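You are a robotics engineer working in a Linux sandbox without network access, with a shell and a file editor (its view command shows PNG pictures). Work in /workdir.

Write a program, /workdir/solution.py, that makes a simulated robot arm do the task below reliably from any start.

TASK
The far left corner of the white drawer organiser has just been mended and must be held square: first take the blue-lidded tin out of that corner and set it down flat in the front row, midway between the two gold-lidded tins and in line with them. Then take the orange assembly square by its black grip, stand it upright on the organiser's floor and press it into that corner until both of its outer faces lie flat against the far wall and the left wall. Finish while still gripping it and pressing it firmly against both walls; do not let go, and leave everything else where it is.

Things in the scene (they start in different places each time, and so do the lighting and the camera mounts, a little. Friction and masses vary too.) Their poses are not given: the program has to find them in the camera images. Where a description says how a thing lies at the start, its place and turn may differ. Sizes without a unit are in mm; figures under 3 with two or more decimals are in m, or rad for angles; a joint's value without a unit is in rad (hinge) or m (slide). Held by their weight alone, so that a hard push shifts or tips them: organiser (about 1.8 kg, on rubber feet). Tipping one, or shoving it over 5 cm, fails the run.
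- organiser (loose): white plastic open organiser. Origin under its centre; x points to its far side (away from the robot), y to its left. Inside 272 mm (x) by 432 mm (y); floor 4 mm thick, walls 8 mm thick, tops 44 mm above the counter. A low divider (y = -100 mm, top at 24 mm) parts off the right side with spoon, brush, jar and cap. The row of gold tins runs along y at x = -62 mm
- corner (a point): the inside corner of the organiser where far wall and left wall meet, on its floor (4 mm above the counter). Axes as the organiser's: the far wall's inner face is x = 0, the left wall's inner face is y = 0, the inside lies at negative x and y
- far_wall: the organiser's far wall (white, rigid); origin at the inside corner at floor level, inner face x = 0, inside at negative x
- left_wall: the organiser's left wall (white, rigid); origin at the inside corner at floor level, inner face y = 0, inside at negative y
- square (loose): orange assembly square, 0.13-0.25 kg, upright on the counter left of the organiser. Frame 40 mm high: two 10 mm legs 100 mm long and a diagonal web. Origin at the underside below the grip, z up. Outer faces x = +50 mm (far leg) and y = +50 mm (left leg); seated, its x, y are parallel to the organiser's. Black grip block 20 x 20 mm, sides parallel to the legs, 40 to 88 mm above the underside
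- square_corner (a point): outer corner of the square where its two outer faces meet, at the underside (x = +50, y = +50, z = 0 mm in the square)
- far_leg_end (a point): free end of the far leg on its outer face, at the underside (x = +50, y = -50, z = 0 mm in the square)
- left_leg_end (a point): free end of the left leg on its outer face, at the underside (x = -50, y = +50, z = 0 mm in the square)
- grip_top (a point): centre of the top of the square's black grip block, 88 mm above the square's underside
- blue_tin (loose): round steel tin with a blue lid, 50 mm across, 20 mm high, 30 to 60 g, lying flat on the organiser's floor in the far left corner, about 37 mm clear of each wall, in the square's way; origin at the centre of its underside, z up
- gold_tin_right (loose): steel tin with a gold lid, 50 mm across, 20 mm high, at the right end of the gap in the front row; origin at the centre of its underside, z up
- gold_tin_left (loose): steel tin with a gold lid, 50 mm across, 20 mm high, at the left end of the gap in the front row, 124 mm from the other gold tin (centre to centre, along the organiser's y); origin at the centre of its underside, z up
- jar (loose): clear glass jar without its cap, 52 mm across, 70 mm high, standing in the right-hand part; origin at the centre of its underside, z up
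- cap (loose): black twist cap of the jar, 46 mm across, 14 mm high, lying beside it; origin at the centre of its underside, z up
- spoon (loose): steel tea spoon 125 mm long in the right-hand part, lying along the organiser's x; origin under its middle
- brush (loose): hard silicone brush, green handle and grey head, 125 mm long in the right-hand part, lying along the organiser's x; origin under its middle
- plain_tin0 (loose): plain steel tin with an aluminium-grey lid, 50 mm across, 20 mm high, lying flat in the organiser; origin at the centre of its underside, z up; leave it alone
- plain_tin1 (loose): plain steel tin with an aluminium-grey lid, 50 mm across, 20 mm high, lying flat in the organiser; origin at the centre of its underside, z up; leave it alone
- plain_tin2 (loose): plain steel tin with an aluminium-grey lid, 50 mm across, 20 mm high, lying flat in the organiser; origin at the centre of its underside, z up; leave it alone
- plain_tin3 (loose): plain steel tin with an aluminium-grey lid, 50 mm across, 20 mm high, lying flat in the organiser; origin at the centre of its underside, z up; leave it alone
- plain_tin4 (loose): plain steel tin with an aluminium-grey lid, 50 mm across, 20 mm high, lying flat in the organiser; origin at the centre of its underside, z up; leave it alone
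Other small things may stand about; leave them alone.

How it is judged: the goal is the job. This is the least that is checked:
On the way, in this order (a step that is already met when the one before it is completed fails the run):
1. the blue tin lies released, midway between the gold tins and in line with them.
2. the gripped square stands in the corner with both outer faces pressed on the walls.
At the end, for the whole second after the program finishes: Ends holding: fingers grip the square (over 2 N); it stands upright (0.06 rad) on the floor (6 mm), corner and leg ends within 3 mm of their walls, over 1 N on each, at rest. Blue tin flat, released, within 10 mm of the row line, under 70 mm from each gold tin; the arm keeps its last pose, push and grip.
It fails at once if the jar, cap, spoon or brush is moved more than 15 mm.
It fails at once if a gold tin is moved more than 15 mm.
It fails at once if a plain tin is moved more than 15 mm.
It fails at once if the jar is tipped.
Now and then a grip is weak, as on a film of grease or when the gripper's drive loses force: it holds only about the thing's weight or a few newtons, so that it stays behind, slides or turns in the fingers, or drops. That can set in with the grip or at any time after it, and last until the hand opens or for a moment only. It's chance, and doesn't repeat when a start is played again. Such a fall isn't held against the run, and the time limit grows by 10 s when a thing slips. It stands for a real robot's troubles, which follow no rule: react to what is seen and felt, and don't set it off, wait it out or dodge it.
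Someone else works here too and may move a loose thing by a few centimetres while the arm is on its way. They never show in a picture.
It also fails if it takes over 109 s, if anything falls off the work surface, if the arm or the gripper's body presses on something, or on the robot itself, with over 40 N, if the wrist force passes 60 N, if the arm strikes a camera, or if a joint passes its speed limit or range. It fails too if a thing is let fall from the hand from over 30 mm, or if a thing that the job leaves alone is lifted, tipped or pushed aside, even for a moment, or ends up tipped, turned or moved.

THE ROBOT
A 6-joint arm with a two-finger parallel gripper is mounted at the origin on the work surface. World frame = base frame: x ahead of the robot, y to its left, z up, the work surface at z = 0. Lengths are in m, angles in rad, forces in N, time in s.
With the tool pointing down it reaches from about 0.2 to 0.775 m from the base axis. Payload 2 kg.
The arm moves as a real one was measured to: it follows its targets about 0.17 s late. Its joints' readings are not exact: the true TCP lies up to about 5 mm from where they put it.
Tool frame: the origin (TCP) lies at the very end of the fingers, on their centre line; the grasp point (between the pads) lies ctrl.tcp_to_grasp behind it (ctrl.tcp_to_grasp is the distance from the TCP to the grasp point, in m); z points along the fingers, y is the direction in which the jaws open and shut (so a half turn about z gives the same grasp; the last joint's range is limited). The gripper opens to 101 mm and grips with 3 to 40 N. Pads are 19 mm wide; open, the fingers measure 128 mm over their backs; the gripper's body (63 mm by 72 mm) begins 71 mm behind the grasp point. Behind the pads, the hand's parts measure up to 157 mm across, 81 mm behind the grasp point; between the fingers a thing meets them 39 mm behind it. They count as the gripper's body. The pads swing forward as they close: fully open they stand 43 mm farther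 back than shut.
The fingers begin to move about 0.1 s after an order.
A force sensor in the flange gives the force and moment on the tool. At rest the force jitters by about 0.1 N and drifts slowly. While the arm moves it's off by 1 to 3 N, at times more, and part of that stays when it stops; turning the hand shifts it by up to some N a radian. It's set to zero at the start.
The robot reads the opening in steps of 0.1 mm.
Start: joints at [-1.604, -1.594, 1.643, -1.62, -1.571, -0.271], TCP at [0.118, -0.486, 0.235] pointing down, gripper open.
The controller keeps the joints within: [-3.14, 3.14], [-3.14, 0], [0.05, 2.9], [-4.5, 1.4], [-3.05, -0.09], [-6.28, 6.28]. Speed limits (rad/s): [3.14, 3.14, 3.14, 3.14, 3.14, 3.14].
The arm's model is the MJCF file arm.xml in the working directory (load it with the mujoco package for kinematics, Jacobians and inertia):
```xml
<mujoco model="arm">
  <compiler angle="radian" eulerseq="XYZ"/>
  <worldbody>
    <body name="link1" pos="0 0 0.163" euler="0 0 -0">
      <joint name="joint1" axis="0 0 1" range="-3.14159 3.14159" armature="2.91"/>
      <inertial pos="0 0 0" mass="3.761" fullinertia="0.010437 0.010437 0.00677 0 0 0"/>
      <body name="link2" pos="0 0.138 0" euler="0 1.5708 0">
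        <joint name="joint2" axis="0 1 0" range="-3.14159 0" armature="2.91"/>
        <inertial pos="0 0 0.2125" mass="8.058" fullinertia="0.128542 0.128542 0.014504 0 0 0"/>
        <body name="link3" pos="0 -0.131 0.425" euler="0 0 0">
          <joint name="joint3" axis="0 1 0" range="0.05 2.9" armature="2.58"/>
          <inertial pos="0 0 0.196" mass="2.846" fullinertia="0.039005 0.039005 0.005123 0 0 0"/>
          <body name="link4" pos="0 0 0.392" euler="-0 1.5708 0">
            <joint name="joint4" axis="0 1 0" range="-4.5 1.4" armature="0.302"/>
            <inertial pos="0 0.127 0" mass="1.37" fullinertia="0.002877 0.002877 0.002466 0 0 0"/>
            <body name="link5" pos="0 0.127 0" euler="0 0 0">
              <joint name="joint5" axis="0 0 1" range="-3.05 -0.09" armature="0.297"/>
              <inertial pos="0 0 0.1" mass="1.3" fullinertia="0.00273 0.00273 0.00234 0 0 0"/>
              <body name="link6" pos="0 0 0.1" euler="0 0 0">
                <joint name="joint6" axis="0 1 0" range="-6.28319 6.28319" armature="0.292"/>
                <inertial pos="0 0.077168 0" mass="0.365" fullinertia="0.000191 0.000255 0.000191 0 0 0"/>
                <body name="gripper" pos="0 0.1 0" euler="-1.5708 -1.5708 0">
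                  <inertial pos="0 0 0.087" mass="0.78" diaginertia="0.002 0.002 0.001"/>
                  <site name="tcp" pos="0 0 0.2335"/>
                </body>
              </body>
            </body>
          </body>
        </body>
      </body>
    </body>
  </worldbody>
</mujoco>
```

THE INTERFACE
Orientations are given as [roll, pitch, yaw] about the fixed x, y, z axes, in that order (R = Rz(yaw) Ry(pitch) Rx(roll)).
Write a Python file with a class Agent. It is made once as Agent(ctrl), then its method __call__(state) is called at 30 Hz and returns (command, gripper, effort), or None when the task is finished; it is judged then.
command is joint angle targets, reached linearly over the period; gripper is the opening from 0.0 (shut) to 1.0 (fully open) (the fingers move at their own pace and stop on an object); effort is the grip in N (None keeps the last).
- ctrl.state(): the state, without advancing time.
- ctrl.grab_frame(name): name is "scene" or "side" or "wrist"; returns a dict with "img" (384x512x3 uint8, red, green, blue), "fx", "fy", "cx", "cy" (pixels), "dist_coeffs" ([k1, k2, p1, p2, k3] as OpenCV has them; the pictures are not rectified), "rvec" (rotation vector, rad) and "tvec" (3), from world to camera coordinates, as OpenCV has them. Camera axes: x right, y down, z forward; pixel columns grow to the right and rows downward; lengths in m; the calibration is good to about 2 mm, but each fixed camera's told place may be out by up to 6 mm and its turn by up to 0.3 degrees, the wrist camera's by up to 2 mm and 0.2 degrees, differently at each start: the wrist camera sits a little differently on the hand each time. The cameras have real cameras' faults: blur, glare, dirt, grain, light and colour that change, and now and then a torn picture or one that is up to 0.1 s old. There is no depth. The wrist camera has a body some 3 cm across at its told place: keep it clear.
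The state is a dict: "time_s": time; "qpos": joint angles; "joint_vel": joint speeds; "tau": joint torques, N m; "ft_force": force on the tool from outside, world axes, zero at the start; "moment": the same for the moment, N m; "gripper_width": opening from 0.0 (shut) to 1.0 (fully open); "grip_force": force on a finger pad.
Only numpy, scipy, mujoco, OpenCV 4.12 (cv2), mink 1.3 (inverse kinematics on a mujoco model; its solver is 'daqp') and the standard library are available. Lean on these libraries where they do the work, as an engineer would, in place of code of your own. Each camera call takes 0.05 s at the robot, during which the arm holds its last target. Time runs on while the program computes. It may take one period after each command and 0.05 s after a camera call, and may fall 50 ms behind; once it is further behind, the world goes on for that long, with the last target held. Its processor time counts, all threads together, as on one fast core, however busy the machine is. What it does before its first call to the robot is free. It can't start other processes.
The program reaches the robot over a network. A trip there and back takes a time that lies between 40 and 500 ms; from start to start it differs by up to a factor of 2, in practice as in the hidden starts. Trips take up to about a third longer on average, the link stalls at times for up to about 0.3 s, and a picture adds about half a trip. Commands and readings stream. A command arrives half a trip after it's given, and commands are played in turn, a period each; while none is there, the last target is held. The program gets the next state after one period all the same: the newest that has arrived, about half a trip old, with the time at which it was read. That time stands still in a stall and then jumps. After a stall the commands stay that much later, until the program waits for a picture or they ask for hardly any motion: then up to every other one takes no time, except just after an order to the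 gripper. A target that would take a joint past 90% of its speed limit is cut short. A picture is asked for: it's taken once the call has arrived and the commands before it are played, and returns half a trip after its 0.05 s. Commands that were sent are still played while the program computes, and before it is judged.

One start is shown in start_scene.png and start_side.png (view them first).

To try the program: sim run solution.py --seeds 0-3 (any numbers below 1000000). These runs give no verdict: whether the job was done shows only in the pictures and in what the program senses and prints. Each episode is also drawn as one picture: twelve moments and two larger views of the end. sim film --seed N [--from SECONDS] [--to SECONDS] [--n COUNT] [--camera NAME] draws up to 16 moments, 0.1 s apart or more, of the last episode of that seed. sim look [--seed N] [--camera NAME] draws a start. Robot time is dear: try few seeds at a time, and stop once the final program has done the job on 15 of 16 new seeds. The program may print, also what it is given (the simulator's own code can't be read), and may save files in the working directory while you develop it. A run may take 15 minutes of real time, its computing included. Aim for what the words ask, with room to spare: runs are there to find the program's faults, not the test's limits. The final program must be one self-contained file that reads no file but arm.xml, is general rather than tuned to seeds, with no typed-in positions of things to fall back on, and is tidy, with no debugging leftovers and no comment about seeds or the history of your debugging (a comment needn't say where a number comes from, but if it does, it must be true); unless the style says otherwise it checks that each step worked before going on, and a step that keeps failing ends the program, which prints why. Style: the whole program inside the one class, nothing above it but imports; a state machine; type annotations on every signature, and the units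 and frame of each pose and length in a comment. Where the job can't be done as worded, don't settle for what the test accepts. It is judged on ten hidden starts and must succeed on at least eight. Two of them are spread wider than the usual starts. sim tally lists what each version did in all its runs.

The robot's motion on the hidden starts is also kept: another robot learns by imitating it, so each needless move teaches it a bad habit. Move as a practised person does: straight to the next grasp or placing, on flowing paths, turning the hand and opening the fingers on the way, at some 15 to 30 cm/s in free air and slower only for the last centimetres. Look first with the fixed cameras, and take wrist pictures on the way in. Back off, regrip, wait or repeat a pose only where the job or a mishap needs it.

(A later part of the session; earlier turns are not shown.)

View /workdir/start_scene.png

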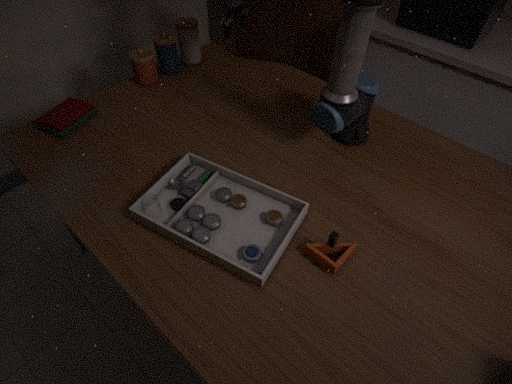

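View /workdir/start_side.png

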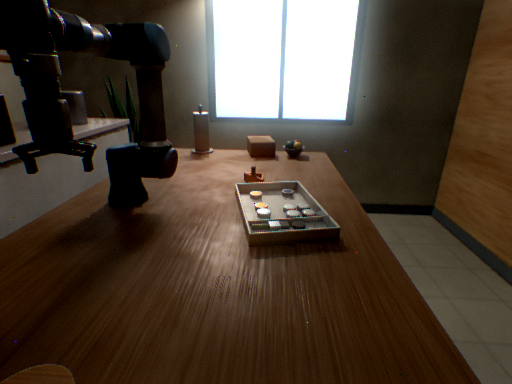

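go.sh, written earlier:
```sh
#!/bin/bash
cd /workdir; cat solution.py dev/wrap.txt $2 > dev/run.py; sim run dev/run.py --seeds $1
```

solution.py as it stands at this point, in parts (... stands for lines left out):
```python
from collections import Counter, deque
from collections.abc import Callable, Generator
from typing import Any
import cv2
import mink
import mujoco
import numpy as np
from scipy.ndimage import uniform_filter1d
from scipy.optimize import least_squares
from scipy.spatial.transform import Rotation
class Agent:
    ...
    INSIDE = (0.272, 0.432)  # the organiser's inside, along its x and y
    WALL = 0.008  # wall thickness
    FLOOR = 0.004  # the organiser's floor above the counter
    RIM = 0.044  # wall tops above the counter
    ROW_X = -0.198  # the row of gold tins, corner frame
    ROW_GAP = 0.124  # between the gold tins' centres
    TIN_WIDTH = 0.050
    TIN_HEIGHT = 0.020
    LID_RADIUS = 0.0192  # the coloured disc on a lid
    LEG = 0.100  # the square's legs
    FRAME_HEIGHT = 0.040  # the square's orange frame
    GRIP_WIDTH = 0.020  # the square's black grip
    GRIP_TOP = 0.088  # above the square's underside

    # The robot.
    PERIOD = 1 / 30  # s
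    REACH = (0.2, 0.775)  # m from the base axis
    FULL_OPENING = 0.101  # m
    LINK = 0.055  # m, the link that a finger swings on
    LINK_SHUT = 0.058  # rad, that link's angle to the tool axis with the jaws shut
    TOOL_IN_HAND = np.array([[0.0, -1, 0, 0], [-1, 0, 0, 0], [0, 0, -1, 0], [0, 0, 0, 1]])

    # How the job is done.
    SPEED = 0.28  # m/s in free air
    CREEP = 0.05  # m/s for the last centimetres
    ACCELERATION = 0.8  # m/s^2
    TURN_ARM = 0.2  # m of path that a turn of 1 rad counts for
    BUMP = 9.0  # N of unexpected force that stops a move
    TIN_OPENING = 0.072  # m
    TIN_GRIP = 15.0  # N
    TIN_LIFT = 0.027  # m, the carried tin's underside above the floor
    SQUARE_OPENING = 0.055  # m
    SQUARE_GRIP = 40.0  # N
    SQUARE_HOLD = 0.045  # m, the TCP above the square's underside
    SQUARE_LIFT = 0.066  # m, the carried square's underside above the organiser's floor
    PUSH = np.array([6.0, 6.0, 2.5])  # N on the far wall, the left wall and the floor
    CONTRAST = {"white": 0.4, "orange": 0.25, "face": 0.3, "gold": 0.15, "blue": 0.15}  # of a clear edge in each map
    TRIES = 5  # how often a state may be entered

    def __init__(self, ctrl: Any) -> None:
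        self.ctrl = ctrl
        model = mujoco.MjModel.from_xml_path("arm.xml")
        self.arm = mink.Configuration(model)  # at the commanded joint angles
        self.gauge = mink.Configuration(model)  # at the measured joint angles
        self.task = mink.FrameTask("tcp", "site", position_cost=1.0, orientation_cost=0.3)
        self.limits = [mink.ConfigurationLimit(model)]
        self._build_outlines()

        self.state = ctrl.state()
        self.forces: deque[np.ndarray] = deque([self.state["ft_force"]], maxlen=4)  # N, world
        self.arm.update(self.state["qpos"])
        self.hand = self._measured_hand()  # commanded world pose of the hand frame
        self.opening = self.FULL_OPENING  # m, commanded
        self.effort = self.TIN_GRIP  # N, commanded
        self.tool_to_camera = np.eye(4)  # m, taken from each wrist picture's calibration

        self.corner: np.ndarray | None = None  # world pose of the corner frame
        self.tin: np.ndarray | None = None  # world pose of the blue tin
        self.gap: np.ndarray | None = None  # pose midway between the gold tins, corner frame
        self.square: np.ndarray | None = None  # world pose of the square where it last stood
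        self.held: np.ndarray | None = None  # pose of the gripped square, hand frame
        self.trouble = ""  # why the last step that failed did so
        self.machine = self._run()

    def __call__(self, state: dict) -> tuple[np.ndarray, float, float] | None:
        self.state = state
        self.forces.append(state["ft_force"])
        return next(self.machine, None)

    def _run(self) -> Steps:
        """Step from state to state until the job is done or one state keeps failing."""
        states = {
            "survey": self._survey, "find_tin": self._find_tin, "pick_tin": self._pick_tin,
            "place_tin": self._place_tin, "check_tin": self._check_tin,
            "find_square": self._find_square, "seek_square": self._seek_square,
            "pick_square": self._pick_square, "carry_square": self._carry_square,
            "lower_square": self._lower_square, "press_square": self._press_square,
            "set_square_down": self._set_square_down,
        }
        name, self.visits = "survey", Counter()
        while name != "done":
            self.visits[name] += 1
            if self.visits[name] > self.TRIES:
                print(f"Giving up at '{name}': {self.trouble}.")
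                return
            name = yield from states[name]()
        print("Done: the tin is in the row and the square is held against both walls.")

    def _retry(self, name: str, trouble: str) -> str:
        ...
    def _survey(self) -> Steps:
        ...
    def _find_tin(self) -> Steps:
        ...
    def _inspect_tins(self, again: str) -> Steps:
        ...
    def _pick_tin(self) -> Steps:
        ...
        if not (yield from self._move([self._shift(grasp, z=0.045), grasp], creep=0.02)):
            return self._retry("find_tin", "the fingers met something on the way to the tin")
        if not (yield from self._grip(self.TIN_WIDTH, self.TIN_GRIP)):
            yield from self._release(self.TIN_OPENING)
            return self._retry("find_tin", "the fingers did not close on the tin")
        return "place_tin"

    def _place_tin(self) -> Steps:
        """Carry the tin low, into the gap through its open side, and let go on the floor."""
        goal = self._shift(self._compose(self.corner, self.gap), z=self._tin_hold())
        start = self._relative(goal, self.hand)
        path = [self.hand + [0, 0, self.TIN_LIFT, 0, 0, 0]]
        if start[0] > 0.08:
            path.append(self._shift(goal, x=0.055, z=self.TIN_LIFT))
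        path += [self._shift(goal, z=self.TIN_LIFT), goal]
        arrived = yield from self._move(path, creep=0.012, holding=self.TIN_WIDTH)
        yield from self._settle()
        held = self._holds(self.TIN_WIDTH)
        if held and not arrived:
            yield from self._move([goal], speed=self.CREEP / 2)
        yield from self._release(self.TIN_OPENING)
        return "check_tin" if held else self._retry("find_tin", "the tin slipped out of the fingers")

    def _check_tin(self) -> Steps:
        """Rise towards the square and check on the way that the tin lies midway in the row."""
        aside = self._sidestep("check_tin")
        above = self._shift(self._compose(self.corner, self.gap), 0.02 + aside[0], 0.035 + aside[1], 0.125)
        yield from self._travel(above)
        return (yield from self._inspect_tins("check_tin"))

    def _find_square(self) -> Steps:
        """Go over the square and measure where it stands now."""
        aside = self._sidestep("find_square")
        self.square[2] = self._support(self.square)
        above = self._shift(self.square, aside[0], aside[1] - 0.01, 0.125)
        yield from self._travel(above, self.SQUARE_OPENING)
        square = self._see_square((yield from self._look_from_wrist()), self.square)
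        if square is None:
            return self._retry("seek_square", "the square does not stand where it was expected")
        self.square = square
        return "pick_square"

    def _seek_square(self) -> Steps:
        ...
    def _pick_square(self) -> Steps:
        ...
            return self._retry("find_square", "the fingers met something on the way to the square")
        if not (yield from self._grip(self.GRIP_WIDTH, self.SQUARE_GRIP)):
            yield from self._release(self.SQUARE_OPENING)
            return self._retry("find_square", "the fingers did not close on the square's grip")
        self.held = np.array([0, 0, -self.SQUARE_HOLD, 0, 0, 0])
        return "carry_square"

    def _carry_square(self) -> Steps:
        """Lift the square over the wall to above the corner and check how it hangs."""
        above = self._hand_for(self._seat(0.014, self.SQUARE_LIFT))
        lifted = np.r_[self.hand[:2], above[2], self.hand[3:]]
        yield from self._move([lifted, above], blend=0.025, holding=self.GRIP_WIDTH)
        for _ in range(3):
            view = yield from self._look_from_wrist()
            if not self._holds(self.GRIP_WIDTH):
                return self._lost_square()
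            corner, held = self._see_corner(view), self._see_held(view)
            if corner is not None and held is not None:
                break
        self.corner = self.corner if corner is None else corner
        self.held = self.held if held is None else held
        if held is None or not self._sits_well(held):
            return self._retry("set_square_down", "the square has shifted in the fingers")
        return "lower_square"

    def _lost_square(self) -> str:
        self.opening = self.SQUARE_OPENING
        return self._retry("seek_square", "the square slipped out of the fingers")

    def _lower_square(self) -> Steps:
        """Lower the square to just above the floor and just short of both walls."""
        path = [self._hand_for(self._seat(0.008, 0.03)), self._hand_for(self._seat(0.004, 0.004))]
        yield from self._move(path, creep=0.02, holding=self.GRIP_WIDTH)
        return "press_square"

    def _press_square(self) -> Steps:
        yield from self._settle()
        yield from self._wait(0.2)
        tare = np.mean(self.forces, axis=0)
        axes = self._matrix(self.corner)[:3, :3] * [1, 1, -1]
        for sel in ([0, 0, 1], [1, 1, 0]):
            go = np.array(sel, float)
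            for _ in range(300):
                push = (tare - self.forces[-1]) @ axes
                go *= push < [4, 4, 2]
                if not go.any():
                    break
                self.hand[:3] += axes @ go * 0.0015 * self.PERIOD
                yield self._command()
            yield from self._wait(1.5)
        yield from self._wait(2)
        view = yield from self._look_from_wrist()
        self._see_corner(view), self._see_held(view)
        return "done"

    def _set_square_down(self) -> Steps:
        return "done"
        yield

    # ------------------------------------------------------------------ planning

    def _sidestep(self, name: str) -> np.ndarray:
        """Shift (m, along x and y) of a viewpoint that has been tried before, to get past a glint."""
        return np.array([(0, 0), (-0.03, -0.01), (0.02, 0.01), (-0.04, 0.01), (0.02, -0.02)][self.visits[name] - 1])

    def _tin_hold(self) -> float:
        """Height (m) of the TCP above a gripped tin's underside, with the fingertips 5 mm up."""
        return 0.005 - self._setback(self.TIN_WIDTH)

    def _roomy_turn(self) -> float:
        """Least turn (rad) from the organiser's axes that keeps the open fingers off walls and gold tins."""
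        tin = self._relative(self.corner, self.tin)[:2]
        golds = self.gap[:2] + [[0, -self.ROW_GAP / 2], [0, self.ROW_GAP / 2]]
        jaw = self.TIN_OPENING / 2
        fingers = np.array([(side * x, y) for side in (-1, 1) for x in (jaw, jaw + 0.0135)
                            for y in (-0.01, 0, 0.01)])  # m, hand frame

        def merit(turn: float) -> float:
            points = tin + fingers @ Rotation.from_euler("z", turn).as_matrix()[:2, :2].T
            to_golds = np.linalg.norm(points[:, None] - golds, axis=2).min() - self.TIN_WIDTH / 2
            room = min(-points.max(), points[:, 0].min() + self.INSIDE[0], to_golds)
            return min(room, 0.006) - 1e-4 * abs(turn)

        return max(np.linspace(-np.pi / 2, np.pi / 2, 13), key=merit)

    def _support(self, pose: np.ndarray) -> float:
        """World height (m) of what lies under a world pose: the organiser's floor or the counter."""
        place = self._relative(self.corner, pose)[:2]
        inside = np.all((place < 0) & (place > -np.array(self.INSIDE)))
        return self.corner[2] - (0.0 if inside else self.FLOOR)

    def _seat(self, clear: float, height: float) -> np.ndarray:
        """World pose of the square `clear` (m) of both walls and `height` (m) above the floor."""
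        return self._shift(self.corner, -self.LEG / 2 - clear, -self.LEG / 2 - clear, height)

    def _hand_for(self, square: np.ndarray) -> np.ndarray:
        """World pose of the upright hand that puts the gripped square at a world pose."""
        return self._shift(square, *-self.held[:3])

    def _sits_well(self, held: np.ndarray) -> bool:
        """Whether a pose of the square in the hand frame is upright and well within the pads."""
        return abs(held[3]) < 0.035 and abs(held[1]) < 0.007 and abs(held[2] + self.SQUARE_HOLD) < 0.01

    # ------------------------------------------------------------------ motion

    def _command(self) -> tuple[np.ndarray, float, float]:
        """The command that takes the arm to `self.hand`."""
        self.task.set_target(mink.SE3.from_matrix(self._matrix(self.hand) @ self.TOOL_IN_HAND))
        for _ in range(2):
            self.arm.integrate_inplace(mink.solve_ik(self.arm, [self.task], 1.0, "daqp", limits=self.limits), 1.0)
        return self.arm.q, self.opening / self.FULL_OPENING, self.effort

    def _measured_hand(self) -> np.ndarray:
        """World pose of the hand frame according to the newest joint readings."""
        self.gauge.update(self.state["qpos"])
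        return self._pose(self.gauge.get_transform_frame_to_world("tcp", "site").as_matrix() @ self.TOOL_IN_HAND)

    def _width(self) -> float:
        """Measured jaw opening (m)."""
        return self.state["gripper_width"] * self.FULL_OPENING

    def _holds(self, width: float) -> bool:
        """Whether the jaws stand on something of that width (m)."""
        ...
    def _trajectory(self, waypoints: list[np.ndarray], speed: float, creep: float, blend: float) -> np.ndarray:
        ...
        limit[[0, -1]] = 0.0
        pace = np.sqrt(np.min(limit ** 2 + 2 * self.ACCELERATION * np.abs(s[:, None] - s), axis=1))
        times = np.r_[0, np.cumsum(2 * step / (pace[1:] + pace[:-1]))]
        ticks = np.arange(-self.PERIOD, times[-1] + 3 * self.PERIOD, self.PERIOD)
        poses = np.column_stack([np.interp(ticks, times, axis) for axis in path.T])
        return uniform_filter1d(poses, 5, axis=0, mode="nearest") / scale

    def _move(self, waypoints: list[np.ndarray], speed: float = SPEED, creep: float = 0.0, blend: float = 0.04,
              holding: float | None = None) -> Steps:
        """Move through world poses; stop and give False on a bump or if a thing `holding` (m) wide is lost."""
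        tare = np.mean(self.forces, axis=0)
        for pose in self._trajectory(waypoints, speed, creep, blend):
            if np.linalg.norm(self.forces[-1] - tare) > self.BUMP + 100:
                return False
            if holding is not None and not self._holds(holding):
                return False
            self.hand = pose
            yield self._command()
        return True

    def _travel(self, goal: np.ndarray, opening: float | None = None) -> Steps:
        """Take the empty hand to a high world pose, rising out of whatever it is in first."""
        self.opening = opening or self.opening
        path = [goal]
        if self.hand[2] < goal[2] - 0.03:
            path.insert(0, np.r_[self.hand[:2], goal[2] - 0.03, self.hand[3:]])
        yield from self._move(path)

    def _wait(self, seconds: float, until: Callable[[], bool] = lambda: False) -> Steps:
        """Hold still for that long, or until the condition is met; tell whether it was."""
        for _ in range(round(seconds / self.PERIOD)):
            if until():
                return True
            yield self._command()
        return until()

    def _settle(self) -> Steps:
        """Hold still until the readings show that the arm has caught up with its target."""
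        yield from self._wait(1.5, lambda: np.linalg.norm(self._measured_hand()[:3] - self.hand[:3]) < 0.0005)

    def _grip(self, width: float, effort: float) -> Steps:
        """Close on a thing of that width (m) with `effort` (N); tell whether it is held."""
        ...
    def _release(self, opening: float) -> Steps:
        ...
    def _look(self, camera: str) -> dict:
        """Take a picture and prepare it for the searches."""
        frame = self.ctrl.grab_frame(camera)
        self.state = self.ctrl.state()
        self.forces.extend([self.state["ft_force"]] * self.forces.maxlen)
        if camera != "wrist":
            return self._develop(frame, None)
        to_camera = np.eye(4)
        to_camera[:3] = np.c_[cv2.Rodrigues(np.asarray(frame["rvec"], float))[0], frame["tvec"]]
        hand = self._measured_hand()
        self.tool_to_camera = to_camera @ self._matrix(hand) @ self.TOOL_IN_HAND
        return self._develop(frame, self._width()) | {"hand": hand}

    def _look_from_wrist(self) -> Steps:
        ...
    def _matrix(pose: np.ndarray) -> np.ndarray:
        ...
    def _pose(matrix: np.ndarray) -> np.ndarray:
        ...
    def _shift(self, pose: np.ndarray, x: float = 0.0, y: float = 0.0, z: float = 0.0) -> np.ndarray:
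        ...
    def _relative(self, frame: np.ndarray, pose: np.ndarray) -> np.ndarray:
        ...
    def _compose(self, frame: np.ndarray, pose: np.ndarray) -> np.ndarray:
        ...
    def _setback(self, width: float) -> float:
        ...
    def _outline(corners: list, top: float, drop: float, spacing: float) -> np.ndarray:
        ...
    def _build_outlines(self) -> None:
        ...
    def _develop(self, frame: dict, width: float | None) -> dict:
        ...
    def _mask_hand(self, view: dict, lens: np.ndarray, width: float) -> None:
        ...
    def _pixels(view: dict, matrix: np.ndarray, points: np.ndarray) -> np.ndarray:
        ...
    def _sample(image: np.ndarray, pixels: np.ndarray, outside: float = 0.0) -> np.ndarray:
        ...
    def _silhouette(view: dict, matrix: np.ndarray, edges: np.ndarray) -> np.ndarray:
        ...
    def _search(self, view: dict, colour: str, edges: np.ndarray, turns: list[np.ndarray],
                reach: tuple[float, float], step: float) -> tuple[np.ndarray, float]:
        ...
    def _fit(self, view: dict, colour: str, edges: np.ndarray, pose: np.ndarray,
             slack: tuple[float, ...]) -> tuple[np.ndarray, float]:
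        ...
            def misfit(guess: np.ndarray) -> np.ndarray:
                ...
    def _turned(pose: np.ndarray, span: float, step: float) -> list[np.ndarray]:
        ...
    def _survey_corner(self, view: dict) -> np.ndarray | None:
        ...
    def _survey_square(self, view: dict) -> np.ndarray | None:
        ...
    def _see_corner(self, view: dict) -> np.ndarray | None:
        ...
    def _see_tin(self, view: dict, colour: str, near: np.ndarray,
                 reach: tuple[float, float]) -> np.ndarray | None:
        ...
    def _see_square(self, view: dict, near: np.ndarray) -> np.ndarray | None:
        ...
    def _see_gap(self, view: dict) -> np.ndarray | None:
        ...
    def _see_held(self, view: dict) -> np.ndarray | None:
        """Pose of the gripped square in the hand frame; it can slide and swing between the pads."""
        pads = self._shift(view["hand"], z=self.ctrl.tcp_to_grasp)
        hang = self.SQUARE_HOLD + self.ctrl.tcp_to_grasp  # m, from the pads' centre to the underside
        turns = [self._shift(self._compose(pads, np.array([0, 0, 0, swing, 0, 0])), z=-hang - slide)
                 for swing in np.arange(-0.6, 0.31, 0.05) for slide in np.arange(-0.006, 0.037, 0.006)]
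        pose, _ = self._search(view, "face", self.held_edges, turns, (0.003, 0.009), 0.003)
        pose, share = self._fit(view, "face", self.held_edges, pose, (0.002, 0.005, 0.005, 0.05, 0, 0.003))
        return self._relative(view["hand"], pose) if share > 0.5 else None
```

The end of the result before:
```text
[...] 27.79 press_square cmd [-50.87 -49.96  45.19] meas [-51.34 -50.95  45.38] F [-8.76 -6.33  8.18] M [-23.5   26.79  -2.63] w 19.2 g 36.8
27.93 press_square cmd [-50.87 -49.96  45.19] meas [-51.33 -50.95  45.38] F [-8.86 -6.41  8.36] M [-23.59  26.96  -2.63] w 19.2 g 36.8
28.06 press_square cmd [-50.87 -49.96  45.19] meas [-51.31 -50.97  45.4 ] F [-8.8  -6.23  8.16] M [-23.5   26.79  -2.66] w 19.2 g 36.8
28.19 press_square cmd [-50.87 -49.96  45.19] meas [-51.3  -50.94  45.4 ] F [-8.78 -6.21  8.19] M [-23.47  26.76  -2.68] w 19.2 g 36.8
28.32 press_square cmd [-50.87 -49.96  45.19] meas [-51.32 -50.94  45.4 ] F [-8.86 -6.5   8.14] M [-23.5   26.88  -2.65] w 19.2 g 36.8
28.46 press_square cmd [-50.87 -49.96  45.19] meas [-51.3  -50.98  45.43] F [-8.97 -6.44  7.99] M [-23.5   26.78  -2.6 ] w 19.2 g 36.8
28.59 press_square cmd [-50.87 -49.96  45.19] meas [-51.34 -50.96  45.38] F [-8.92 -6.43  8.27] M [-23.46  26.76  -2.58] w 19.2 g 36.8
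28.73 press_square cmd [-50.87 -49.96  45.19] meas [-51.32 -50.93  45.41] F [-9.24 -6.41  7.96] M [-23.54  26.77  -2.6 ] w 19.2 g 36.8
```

```bash
cd /workdir; python - <<'E'
s=open('solution.py').read()
def between(a,b,new):
    global s
    i=s.index(a); j=s.index(b,i); s=s[:i]+new+s[j:]
def rep(a,b):
    global s
    assert a in s,a
    s=s.replace(a,b)
between('    def _place_tin','    def _check_tin','''    def _place_tin(self) -> Steps:
        """Carry the tin low, into the gap through its open side, and let go on the floor."""
        goal = self._shift(self._compose(self.corner, self.gap), z=self._tin_hold())
        run_in = min(self._relative(goal, self.hand)[0], 0.07)  # m, straight in between the gold tins
        path = [self._shift(self.hand, z=self.TIN_LIFT), self._shift(goal, x=run_in, z=self.TIN_LIFT),
                self._shift(goal, z=self.TIN_LIFT), goal]
        yield from self._move(path, speed=0.2, creep=0.012, holding=self.TIN_WIDTH)
        held = self._holds(self.TIN_WIDTH)
        yield from self._wait(0.15)
        yield from self._release(self.TIN_OPENING)
        return "check_tin" if held else self._retry("find_tin", "the tin slipped out of the fingers")

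''')
between('    def _carry_square','    # ------------------------------------------------------------------ planning','''    def _carry_square(self) -> Steps:
        """Lift the square, over the wall if it is outside, to the corner and check how it hangs."""
        above = self._hand_for(self._seat(0.014, 0.015 if self._inside(self.square) else self.SQUARE_LIFT))
        lifted = np.r_[self.hand[:2], above[2], self.hand[3:]]
        arrived = yield from self._move([lifted, above], blend=0.025, holding=self.GRIP_WIDTH)
        if not self._holds(self.GRIP_WIDTH):
            return self._lost_square()
        held = yield from self._inspect_square()
        if not self._holds(self.GRIP_WIDTH):
            return self._lost_square()
        self.tare = self.wrenches[-1]
        self.held = self.held if held is None else held
        if not arrived:
            return self._retry("set_square_down", "the square met something on the way")
        self.square = self._seat(0.02, 0.0)
        if held is None or not self._sits_well(held):
            return self._retry("set_square_down", "the square is not seen to sit firm and upright in the fingers")
        return "lower_square"

    def _inspect_square(self) -> Steps:
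        """Measure the corner afresh and give the gripped square's pose in the hand frame, if seen."""
        for _ in range(3):
            view = yield from self._look_from_wrist()
            corner, held = self._see_corner(view), self._see_held(view)
            self.corner = self.corner if corner is None else corner
            if (corner is not None and held is not None) or not self._holds(self.GRIP_WIDTH):
                break
        return held

    def _lost_square(self) -> str:
        """Note that the square should lie below where the hand was when it slipped out."""
        self.square = self._measured_hand()
        return self._retry("find_square", "the square slipped out of the fingers")

    def _lower_square(self) -> Steps:
        """Lower the square to just above the floor and just short of both walls."""
        path = [self._hand_for(self._seat(0.007, 0.012)), self._hand_for(self._seat(0.002, 0.0015))]
        if (yield from self._move(path, creep=0.02, holding=self.GRIP_WIDTH)):
            return "press_square"
        if not self._holds(self.GRIP_WIDTH):
            return self._lost_square()
        return self._retry("set_square_down", "the square met something on the way down")

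    def _press_square(self) -> Steps:
        """Feel for the floor and both walls and build up the push on each.

        The readings trail the commands, so each correction is added to the command that the
        present reading answers, not to the newest one.
        """
        axes = self._matrix(self.corner)[:3, :3] * [1, 1, -1]  # towards far wall, left wall, floor
        start = self.hand[:3].copy()
        advance = np.zeros(3)  # m along those axes
        sent = deque([advance] * round(self.LAG / self.PERIOD), maxlen=round(self.LAG / self.PERIOD))
        steady = 0.0  # s
        for _ in range(round(10.0 / self.PERIOD)):
            push = self._push()
            lead = (self.PUSH - push) / self.STIFFNESS
            if push[2] < 1.0:
                lead[2] = 0.0007
            advance = advance + np.clip(0.25 * (sent[0] + lead - advance), -0.0001, 0.0001)
            sent.append(advance)
            self.hand[:3] = start + axes @ advance
            yield self._command()
            if not self._holds(self.GRIP_WIDTH):
                return self._lost_square()
            if advance.max() > 0.007:
                break
            steady = steady + self.PERIOD if np.all(np.abs(self.PUSH - push) < self.PUSH_BAND) else 0.0
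            if steady > 0.3:
                return "check_square"
        return self._retry("set_square_down", "the push does not build up: the square gives way in the fingers")

    def _check_square(self) -> Steps:
        """Keep pressing, and see and feel that the square sits upright against both walls."""
        held = yield from self._inspect_square()
        yield from self._wait(0.15)
        if not self._holds(self.GRIP_WIDTH):
            return self._lost_square()
        self.held = self.held if held is None else held
        off = self._relative(self._seat(0.0, 0.0), self._compose(self._measured_hand(), self.held))
        if not self._sits_well(self.held) or np.abs(off[:3]).max() > 0.003:
            return self._retry("set_square_down", "the square does not sit firm and upright in the corner")
        if np.any(self._push()[:2] < 0.7 * self.PUSH[:2]):
            return self._retry("press_square", "the push on the walls has fallen off")
        return "done"

    def _set_square_down(self) -> Steps:
        """Stand the square on a free spot and let go, to take it afresh.

        The grip is made light, so that the square yields to the floor however it hangs.
        """
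        self.effort = 8.0
        down = self._shift(self.square, z=self.SQUARE_HOLD)
        feet = self.LEG / 2 * np.array([[0, -1, 0], [0, 1, 0]])  # m, square's frame
        hang = -min(self._shift(self.held, *foot)[2] for foot in feet)  # m below the TCP
        near = np.r_[down[:2], min(self.square[2] + hang + 0.006, self.hand[2]), down[3:]]
        if (yield from self._move([np.r_[down[:2], self.hand[2], down[3:]], near], speed=0.1, bump=6.0)):
            yield from self._move([down], speed=0.02, bump=6.0)
        yield from self._wait(0.15)
        yield from self._release(self.SQUARE_OPENING)
        return "find_square"

''')
between('    def _support','    def _seat','''    def _inside(self, pose: np.ndarray) -> bool:
        """Whether a world pose lies over the organiser's floor."""
        place = self._relative(self.corner, pose)[:2]
        return bool(np.all((place < 0) & (place > -np.array(self.INSIDE))))

''')
rep('self.square[2] = self._support(self.square)','self.square[2:5] = self.corner[2] - (0.0 if self._inside(self.square) else self.FLOOR), 0.0, 0.0')
between('    def _hand_for','    # ------------------------------------------------------------------ motion','''    def _hand_for(self, square: np.ndarray) -> np.ndarray:
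        """World pose of the hand that puts the gripped square at a world pose."""
        return self._pose(self._matrix(square) @ np.linalg.inv(self._matrix(self.held * [1, 1, 1, 0, 0, 1])))

    def _sits_well(self, held: np.ndarray) -> bool:
        """Whether the grip is firm and a pose in the hand frame is upright and well within the pads."""
        return (self.state["grip_force"] > self.SQUARE_GRIP / 2 and abs(held[3]) < 0.045
                and abs(held[1]) < 0.007 and abs(held[2] + self.SQUARE_HOLD) < 0.01)

''')
between('    def _move(','    def _travel','''    def _move(self, waypoints: list[np.ndarray], speed: float = SPEED, creep: float = 0.0, blend: float = 0.04,
              holding: float | None = None, bump: float = BUMP) -> Steps:
        """Move through world poses and tell whether the end was reached.

        The move ends early if a thing `holding` (m) wide leaves the jaws, or if more than `bump` (N)
        opposes it; the hand then goes back to where that force was felt.
        """
        for pose in self._trajectory(waypoints, speed, creep, blend):
            if holding is not None and not self._holds(holding):
                return False
            measured = self._measured_hand()
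            ahead = self.hand[:3] - measured[:3]
            if -self._wrench()[:3] @ ahead > bump * max(np.linalg.norm(ahead), 0.002):
                for self.hand in self._trajectory([measured], self.SPEED, 0.0, 0.0):
                    yield self._command()
                return False
            self.hand = pose
            yield self._command()
        return True

''')
between('    def _settle','    def _grip','')
rep('''    def _width(self)''','''    def _wrench(self) -> np.ndarray:
        """Smoothed force (N) and moment about the flange (N m) on the tool, world axes."""
        return np.mean(self.wrenches, axis=0)

    def _push(self) -> np.ndarray:
        """How hard (N) the gripped square pushes on the far wall, the left wall and the floor.

        The sideways forces are read twice, directly and from the moment, which wanders less.
        """
        force, moment = (self._wrench() - self.tare).reshape(2, 3) @ self._matrix(self.corner)[:3, :3]
        sideways = (np.array([moment[1], -moment[0]]) / self.WALL_LEVER - force[:2]) / 2
        return np.r_[sideways, force[2]]

    def _width(self)''')
rep('''        self.state = ctrl.state()
        self.forces: deque[np.ndarray] = deque([self.state["ft_force"]], maxlen=4)  # N, world
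''','''        self.wrenches: deque[np.ndarray] = deque(maxlen=3)  # the newest readings, N and N m, world
        self._read(ctrl.state())
        self.tare = np.zeros(6)  # the reading with the square hanging free, N and N m, world
''')
rep('''        self.state = state
        self.forces.append(state["ft_force"])
        return next(self.machine, None)
''','''        self._read(state)
        return next(self.machine, None)

    def _read(self, state: dict) -> None:
        """Take in the robot's newest readings."""
        self.state = state
        self.wrenches.append(np.r_[state["ft_force"], state["moment"]])
''')
rep('''        self.state = self.ctrl.state()
        self.forces.extend([self.state["ft_force"]] * self.forces.maxlen)
''','''        self.wrenches.clear()
        self._read(self.ctrl.state())
''')
rep('''            "set_square_down": self._set_square_down,''','''            "check_square": self._check_square, "set_square_down": self._set_square_down,''')
rep('BUMP = 9.0  # N of unexpected force that stops a move','BUMP = 12.0  # N against a move that stop it')
rep('TIN_LIFT = 0.027','TIN_LIFT = 0.010'); rep('SQUARE_LIFT = 0.066','SQUARE_LIFT = 0.060')
rep('''    PUSH = np.array([6.0, 6.0, 2.5])  # N on the far wall, the left wall and the floor
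''','''    PUSH = np.array([6.5, 6.5, 3.5])  # N on the far wall, the left wall and the floor
    PUSH_BAND = np.array([1.0, 1.0, 2.0])  # N either way that count as reached
''')
rep('''    TOOL_IN_HAND =''','''    LAG = 0.6  # s allowed for a command to show in the readings
    STIFFNESS = 10000.0  # N/m, arm and grip against something rigid
    WALL_LEVER = 0.26  # m from the flange down to the middle of the gripped square's frame
    TOOL_IN_HAND =''')
rep('(0.002, 0.005, 0.005, 0.05, 0, 0.003)','(0.002, 0.005, 0.005, 0.05, 0, 0.004)')
open('solution.py','w').write(s)
w=open('dev/wrap.txt').read()
w=w.replace("corner=s.corner,held=s.held))","corner=s.corner,held=s.held,push=s._push() if s.name in('press_square','check_square') else None))")
w=w.replace("            print(' '.join(s.T))","            if s.name=='check_square': print('END push',s._push().round(1),'F',((s._wrench()-s.tare).reshape(2,3)@s._matrix(s.corner)[:3,:3]).round(2).tolist(),'off',_f(s._relative(s._seat(0,0),s._compose(s._measured_hand(),s.held))))\n            print(' '.join(s.T))")
open('dev/wrap.txt','w').write(w)
E
dev/go.sh 2-5
```

```text
seed 2: ran (92.51 s, 0.38 s of it while the program computed)
  peaks (forces smoothed over 0.04 s; joint_speed as a share of its limit): {'wrist_N': 16.51, 'joint_speed': 0.27}; upsets: ['square was moved 19 mm at 9.8 s']
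  printed:
      survey _survey_corner  [636.3, -5.7, 4.0, 0.0, 0.0, -11.5] s0.88 s0.66
      survey _survey_square  [398.3, 271.8, 0.0, 0.0, 0.0, -17.2] s0.61 s0.49 s0.61 s0.50 s0.19 s0.14 s0.49 s0.37
      find_tin _see_corner  [640.2, -15.1, 4.2, 0.0, 0.0, -11.7] s0.26 f1.00
      find_tin _see_tin gold [-199.2, -69.4, 0.0, 0.0, 0.0, -0.0] s0.80 f1.00
      find_tin _see_tin gold [-199.3, -194.2, 0.0, 0.0, 0.0, -0.0] s0.79 f1.00
      find_tin _see_tin blue [-64.2, -61.5, 0.0, 0.0, 0.0, -0.0] s0.63 f1.00
      check_tin _see_corner  [639.9, -16.0, 5.3, 0.0, 0.0, -11.6] s0.32 f1.00
      check_tin _see_tin gold [-198.9, -68.8, 0.0, 0.0, 0.0, 0.0] s0.83 f1.00
      check_tin _see_tin gold [-199.1, -193.0, 0.0, 0.0, 0.0, 0.0] s0.90 f1.00
      check_tin _see_tin blue [-200.5, -130.9, 0.0, 0.0, 0.0, 0.0] s0.67 f1.00
      find_square _see_square  [417.6, 259.2, 1.3, 0.0, 0.0, -18.3] s0.66 s0.63 f0.99
      carry_square _see_corner  [639.4, -15.9, 5.3, 0.0, 0.0, -11.6] s0.18 f0.93
      carry_square _see_held  [-1.3, 1.3, -46.6, 1.4, -0.0, 0.1] s0.34 f0.88
    26.0 s: the push does not build up: the square gives way in the fingers; going to 'set_square_down'.
      find_square _see_square  [556.4, -70.6, 5.3, 0.0, 0.0, -11.5] s0.74 s0.69 f0.99
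      carry_square _see_corner  [639.2, -15.4, 5.4, 0.0, 0.0, -11.6] s0.17 f1.00
      carry_square _see_held  [-1.1, 1.4, -45.7, 1.5, -0.0, 0.0] s0.37 f0.88
    42.0 s: the push does not build up: the square gives way in the fingers; going to 'set_square_down'.
      find_square _see_square  [555.6, -69.4, 5.4, 0.0, 0.0, -11.7] s0.78 s0.74 f0.93
      carry_square _see_corner  [639.2, -15.5, 5.4, 0.0, 0.0, -11.6] s0.17 f1.00
      carry_square _see_held  [-1.2, 1.3, -45.4, 1.9, -0.0, 0.0] s0.38 f0.88
    57.9 s: the push does not build up: the square gives way in the fingers; going to 'set_square_down'.
      find_square _see_square  [555.9, -70.0, 5.4, 0.0, 0.0, -11.7] s0.78 s0.75 f0.99
      carry_square _see_corner  [639.2, -15.5, 5.4, 0.0, 0.0, -11.6] s0.17 f1.00
      carry_square _see_held  [-1.1, 1.2, -45.5, 1.7, -0.0, 0.0] s0.38 f0.88
    73.9 s: the push does not build up: the square gives way in the fingers; going to 'set_square_down'.
      find_square _see_square  [555.6, -69.7, 5.4, 0.0, 0.0, -11.7] s0.66 s0.63 f0.91
      carry_square _see_corner  [639.2, -15.5, 5.4, 0.0, 0.0, -11.6] s0.17 f1.00
      carry_square _see_held  [-1.2, 1.0, -45.1, 1.8, -0.0, 0.0] s0.38 f0.88
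    89.8 s: the push does not build up: the square gives way in the fingers; going to 'set_square_down'.
    Giving up at 'find_square': the push does not build up: the square gives way in the fingers.
    survey@0.0 find_tin@0.3 pick_tin@3.4 place_tin@5.1 check_tin@7.1 find_square@8.6 pick_square@10.8 carry_square@12.4 lower_square@15.0 press_square@16.0 set_square_down@26.0 find_square@27.3 pick_square@28.6 carry_square@30.3 lower_square@31.3 press_square@32.0 set_square_down@42.0 find_square@43.3 pick_square@44.6 carry_square@46.1 lower_square@47.1 press_square@47.9 set_square_down@57.9 find_square@59.1 pick_square@60.5 carry_square@62.1 lower_square@63.1 press_square@63.9 set_square_down@73.9 find_square@75.1 pick_square@76.5 carry_square@78.1 lower_square@79.1 press_square@79.8 set_square_down@89.8
    data/r_1799219641206.pkl
seed 3: ran (85.3 s, 0.41 s of it while the program computed)
  peaks (forces smoothed over 0.04 s; joint_speed as a share of its limit): {'wrist_N': 33.83, 'joint_speed': 0.28}; upsets: ['square was moved 25 mm at 3.3 s']
  printed:
      survey _survey_corner  [670.5, 191.0, 4.0, 0.0, 0.0, 2.9] s0.83 s0.62
      survey _survey_square  [514.7, 283.0, 0.0, 0.0, 0.0, -14.3] s0.67 s0.54 s0.66 s0.55 s0.07 s0.05 s0.04 s0.03
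      find_tin _see_corner  [675.5, 190.6, 4.8, 0.0, 0.0, 2.4] s0.28 f1.00
      find_tin _see_tin gold [-199.4, -74.1, 0.0, 0.0, 0.0, -0.0] s0.84 f1.00
      find_tin _see_tin gold [-199.5, -198.9, 0.0, 0.0, 0.0, -0.0] s0.92 f1.00
      find_tin _see_tin blue [-60.7, -66.0, 0.0, 0.0, 0.0, -0.0] s0.81 f1.00
      check_tin _see_corner  [675.7, 189.2, 6.5, 0.0, 0.0, 2.5] s0.33 f1.00
      check_tin _see_tin gold [-199.1, -73.2, 0.0, 0.0, 0.0, 0.0] s0.89 f1.00
      check_tin _see_tin gold [-199.3, -197.4, 0.0, 0.0, 0.0, 0.0] s0.93 f1.00
      check_tin _see_tin blue [-197.9, -136.0, 0.0, 0.0, 0.0, 0.0] s0.88 f1.00
      find_square _see_square  [504.7, 305.9, 2.5, 0.0, 0.0, -14.3] s0.65 s0.58 f0.94
      carry_square _see_corner  [674.8, 188.7, 6.4, 0.0, 0.0, 2.5] s0.19 f0.93
      carry_square _see_held  [-0.7, 1.6, -46.7, 1.4, 0.0, -0.0] s0.38 f0.92
    26.6 s: the push does not build up: the square gives way in the fingers; going to 'set_square_down'.
      find_square _see_square  [608.2, 115.6, 6.4, 0.0, 0.0, 2.6] s0.77 s0.73 f1.00
      carry_square _see_corner  [674.3, 189.0, 6.5, 0.0, 0.0, 2.5] s0.18 f0.97
      carry_square _see_held  [-0.5, 1.5, -45.7, 1.9, -0.0, 0.0] s0.41 f0.89
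    43.3 s: the push does not build up: the square gives way in the fingers; going to 'set_square_down'.
      find_square _see_square  [607.2, 116.4, 6.5, 0.0, 0.0, 2.4] s0.80 s0.78 f0.93
      carry_square _see_corner  [674.4, 189.0, 6.5, 0.0, 0.0, 2.5] s0.18 f0.95
      carry_square _see_held  [-0.5, 1.3, -46.0, 1.7, -0.0, 0.0] s0.40 f0.90
    59.6 s: the push does not build up: the square gives way in the fingers; going to 'set_square_down'.
      find_square _see_square  [607.6, 116.0, 6.5, 0.0, 0.0, 2.5] s0.81 s0.79 f1.00
      carry_square _see_corner  [674.4, 189.0, 6.5, 0.0, 0.0, 2.5] s0.18 f0.95
      carry_square _see_held  [-0.7, -0.9, -60.5, 1.2, 0.0, 0.0] s0.47 f0.92
    65.5 s: the square is not seen to sit firm and upright in the fingers; going to 'set_square_down'.
      find_square _see_square  [606.8, 114.0, 6.5, 0.0, 0.0, 2.7] s0.67 s0.66 f0.93
      carry_square _see_corner  [674.3, 189.0, 6.5, 0.0, 0.0, 2.5] s0.18 f0.97
      carry_square _see_held  [-0.5, 1.2, -45.9, 1.7, 0.0, -0.0] s0.40 f0.89
    82.4 s: the push does not build up: the square gives way in the fingers; going to 'set_square_down'.
    Giving up at 'find_square': the push does not build up: the square gives way in the fingers.
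    survey@0.0 find_tin@0.3 pick_tin@4.2 place_tin@6.1 check_tin@8.1 find_square@9.8 pick_square@11.7 carry_square@13.4 lower_square@15.7 press_square@16.6 set_square_down@26.6 find_square@28.1 pick_square@29.6 carry_square@31.4 lower_square@32.5 press_square@33.3 set_square_down@43.3 find_square@44.6 pick_square@46.0 carry_square@47.7 lower_square@48.9 press_square@49.6 set_square_down@59.6 find_square@60.9 pick_square@62.5 carry_square@64.2 set_square_down@65.5 find_square@67.4 pick_square@68.8 carry_square@70.5 lower_square@71.7 press_square@72.4 set_square_down@82.4
    data/r_1799219640982.pkl
seed 4: ran (95.13 s, 0.38 s of it while the program computed)
  peaks (forces smoothed over 0.04 s; joint_speed as a share of its limit): {'wrist_N': 21.76, 'joint_speed': 0.26}
  printed:
      survey _survey_corner  [721.6, 42.3, 4.0, 0.0, 0.0, -11.5] s0.97 s0.78
      survey _survey_square  [393.0, 326.0, 0.0, 0.0, 0.0, 0.0] s0.73 s0.63 s0.76 s0.62 s0.07 s0.07 s0.04 s0.03
      find_tin _see_corner  [732.7, 45.5, 2.8, 0.0, 0.0, -11.8] s0.28 f1.00
      find_tin _see_tin gold [-199.2, -63.7, 0.0, 0.0, 0.0, 0.0] s0.75 f1.00
      find_tin _see_tin gold [-199.3, -188.4, 0.0, 0.0, 0.0, 0.0] s0.94 f1.00
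      find_tin _see_tin blue [-59.3, -62.3, 0.0, 0.0, 0.0, 0.0] s0.69 f1.00
      check_tin _see_corner  [732.6, 44.8, 4.3, 0.0, 0.0, -11.8] s0.33 f1.00
      check_tin _see_tin gold [-198.9, -63.2, 0.0, 0.0, 0.0, -0.0] s0.89 f1.00
      check_tin _see_tin gold [-199.2, -187.4, 0.0, 0.0, 0.0, -0.0] s0.95 f1.00
      check_tin _see_tin blue [-199.7, -126.1, 0.0, 0.0, 0.0, -0.0] s0.84 f1.00
      find_square _see_square  [400.7, 331.3, 0.3, 0.0, 0.0, -1.9] s0.58 s0.51 f0.94
      carry_square _see_corner  [731.6, 44.3, 4.2, 0.0, 0.0, -11.8] s0.18 f0.93
      carry_square _see_held  [-0.9, 1.6, -47.5, 1.3, -0.0, 0.1] s0.35 f0.87
    27.3 s: the push does not build up: the square gives way in the fingers; going to 'set_square_down'.
      find_square _see_square  [648.4, -9.9, 4.2, 0.0, 0.0, -11.8] s0.75 s0.71 f1.00
      carry_square _see_corner  [731.4, 44.5, 4.2, 0.0, 0.0, -11.8] s0.18 f0.97
      carry_square _see_held  [-0.9, 1.1, -44.3, 2.4, -0.0, 0.1] s0.39 f0.84
    44.1 s: the push does not build up: the square gives way in the fingers; going to 'set_square_down'.
      find_square _see_square  [648.3, -9.1, 4.2, 0.0, 0.0, -11.5] s0.78 s0.75 f0.93
      carry_square _see_corner  [731.4, 44.4, 4.2, 0.0, 0.0, -11.8] s0.18 f0.95
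      carry_square _see_held  [-0.8, 1.0, -44.7, 2.1, -0.0, 0.1] s0.39 f0.84
    60.1 s: the push does not build up: the square gives way in the fingers; going to 'set_square_down'.
      find_square _see_square  [648.6, -9.5, 4.2, 0.0, 0.0, -11.8] s0.81 s0.77 f0.99
      carry_square _see_corner  [731.4, 44.4, 4.2, 0.0, 0.0, -11.8] s0.18 f0.95
      carry_square _see_held  [-0.8, 1.0, -44.4, 2.3, -0.0, 0.1] s0.38 f0.84
    76.2 s: the push does not build up: the square gives way in the fingers; going to 'set_square_down'.
      find_square _see_square  [648.2, -9.6, 4.2, 0.0, 0.0, -11.7] s0.67 s0.65 f0.93
      carry_square _see_corner  [731.4, 44.5, 4.2, 0.0, 0.0, -11.8] s0.18 f0.97
      carry_square _see_held  [-0.8, 1.1, -44.7, 2.2, -0.0, 0.1] s0.39 f0.86
    92.4 s: the push does not build up: the square gives way in the fingers; going to 'set_square_down'.
    Giving up at 'find_square': the push does not build up: the square gives way in the fingers.
    survey@0.0 find_tin@0.3 pick_tin@3.8 place_tin@5.8 check_tin@7.9 find_square@9.5 pick_square@11.8 carry_square@13.4 lower_square@16.3 press_square@17.3 set_square_down@27.3 find_square@29.3 pick_square@30.6 carry_square@32.3 lower_square@33.4 press_square@34.1 set_square_down@44.1 find_square@45.4 pick_square@46.7 carry_square@48.3 lower_square@49.4 press_square@50.1 set_square_down@60.1 find_square@61.4 pick_square@62.8 carry_square@64.5 lower_square@65.5 press_square@66.2 set_square_down@76.2 find_square@77.5 pick_square@78.9 carry_square@80.6 lower_square@81.6 press_square@82.4 set_square_down@92.4
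    data/r_1799219640982.pkl
seed 5: ran (91.79 s, 0.4 s of it while the program computed)
  peaks (forces smoothed over 0.04 s; joint_speed as a share of its limit): {'wrist_N': 16.52, 'joint_speed': 0.32}
  printed:
      survey _survey_corner  [652.8, 125.1, 4.0, 0.0, 0.0, -5.7] s0.97 s0.81
      survey _survey_square  [497.5, 275.6, 0.0, 0.0, 0.0, -28.7] s0.73 s0.64 s0.73 s0.63 s0.28 s0.20 s0.07 s0.05
      find_tin _see_corner  [656.4, 125.9, 3.0, 0.0, 0.0, -6.1] s0.27 f1.00
      find_tin _see_tin gold [-199.2, -53.9, 0.0, 0.0, 0.0, 0.0] s0.69 f1.00
      find_tin _see_tin gold [-199.5, -179.0, 0.0, 0.0, 0.0, 0.0] s0.93 f1.00
      find_tin _see_tin blue [-66.4, -58.8, 0.0, 0.0, 0.0, 0.0] s0.80 f1.00
      check_tin _see_corner  [656.4, 125.0, 4.5, 0.0, 0.0, -6.1] s0.33 f1.00
      check_tin _see_tin gold [-199.0, -53.7, 0.0, 0.0, 0.0, 0.0] s0.86 f1.00
      check_tin _see_tin gold [-199.2, -177.9, 0.0, 0.0, 0.0, 0.0] s0.94 f1.00
      check_tin _see_tin blue [-200.7, -115.8, 0.0, 0.0, 0.0, 0.0] s0.86 f1.00
      find_square _see_square  [501.7, 279.4, 0.5, 0.0, 0.0, -29.6] s0.70 s0.66 f0.97
      carry_square _see_corner  [655.6, 124.6, 4.4, 0.0, 0.0, -6.1] s0.18 f0.93
      carry_square _see_held  [-1.2, 1.1, -46.0, 1.5, 0.0, -0.0] s0.44 f0.92
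    25.3 s: the push does not build up: the square gives way in the fingers; going to 'set_square_down'.
      find_square _see_square  [578.3, 62.0, 4.4, 0.0, 0.0, -6.0] s0.77 s0.73 f1.00
      carry_square _see_corner  [655.3, 125.1, 4.4, 0.0, 0.0, -6.1] s0.18 f0.97
      carry_square _see_held  [-1.0, 1.0, -45.5, 1.4, -0.0, 0.1] s0.44 f0.92
    41.3 s: the push does not build up: the square gives way in the fingers; going to 'set_square_down'.
      find_square _see_square  [577.3, 63.3, 4.4, 0.0, 0.0, -6.2] s0.80 s0.77 f0.93
      carry_square _see_corner  [655.3, 125.1, 4.4, 0.0, 0.0, -6.0] s0.18 f0.97
      carry_square _see_held  [-1.0, 0.9, -45.8, 1.4, -0.0, 0.0] s0.44 f0.92
    57.1 s: the push does not build up: the square gives way in the fingers; going to 'set_square_down'.
      find_square _see_square  [577.8, 62.8, 4.4, 0.0, 0.0, -6.1] s0.80 s0.79 f1.00
      carry_square _see_corner  [655.3, 125.1, 4.4, 0.0, 0.0, -6.1] s0.18 f0.97
      carry_square _see_held  [-1.0, 1.1, -45.8, 1.4, -0.0, 0.0] s0.44 f0.92
    73.1 s: the push does not build up: the square gives way in the fingers; going to 'set_square_down'.
      find_square _see_square  [577.6, 63.3, 4.4, 0.0, 0.0, -6.0] s0.69 s0.68 f0.93
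      carry_square _see_corner  [655.3, 125.1, 4.4, 0.0, 0.0, -6.0] s0.18 f0.97
      carry_square _see_held  [-1.0, 0.9, -45.6, 1.5, -0.0, 0.0] s0.45 f0.92
    89.0 s: the push does not build up: the square gives way in the fingers; going to 'set_square_down'.
    Giving up at 'find_square': the push does not build up: the square gives way in the fingers.
    survey@0.0 find_tin@0.3 pick_tin@3.7 place_tin@5.5 check_tin@7.4 find_square@8.9 pick_square@10.6 carry_square@12.2 lower_square@14.4 press_square@15.3 set_square_down@25.3 find_square@26.6 pick_square@27.9 carry_square@29.6 lower_square@30.6 press_square@31.3 set_square_down@41.3 find_square@42.6 pick_square@43.8 carry_square@45.4 lower_square@46.4 press_square@47.1 set_square_down@57.1 find_square@58.4 pick_square@59.8 carry_square@61.4 lower_square@62.4 press_square@63.1 set_square_down@73.1 find_square@74.4 pick_square@75.7 carry_square@77.3 lower_square@78.3 press_square@79.0 set_square_down@89.0
    data/r_1799219640982.pkl
seed 2 drawn, picture: /workdir/pics/film_13_2.png
seed 3 drawn, picture: /workdir/pics/film_13_3.png
seed 4 drawn, picture: /workdir/pics/film_13_4.png
seed 5 drawn, picture: /workdir/pics/film_13_5.png
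4 run
```

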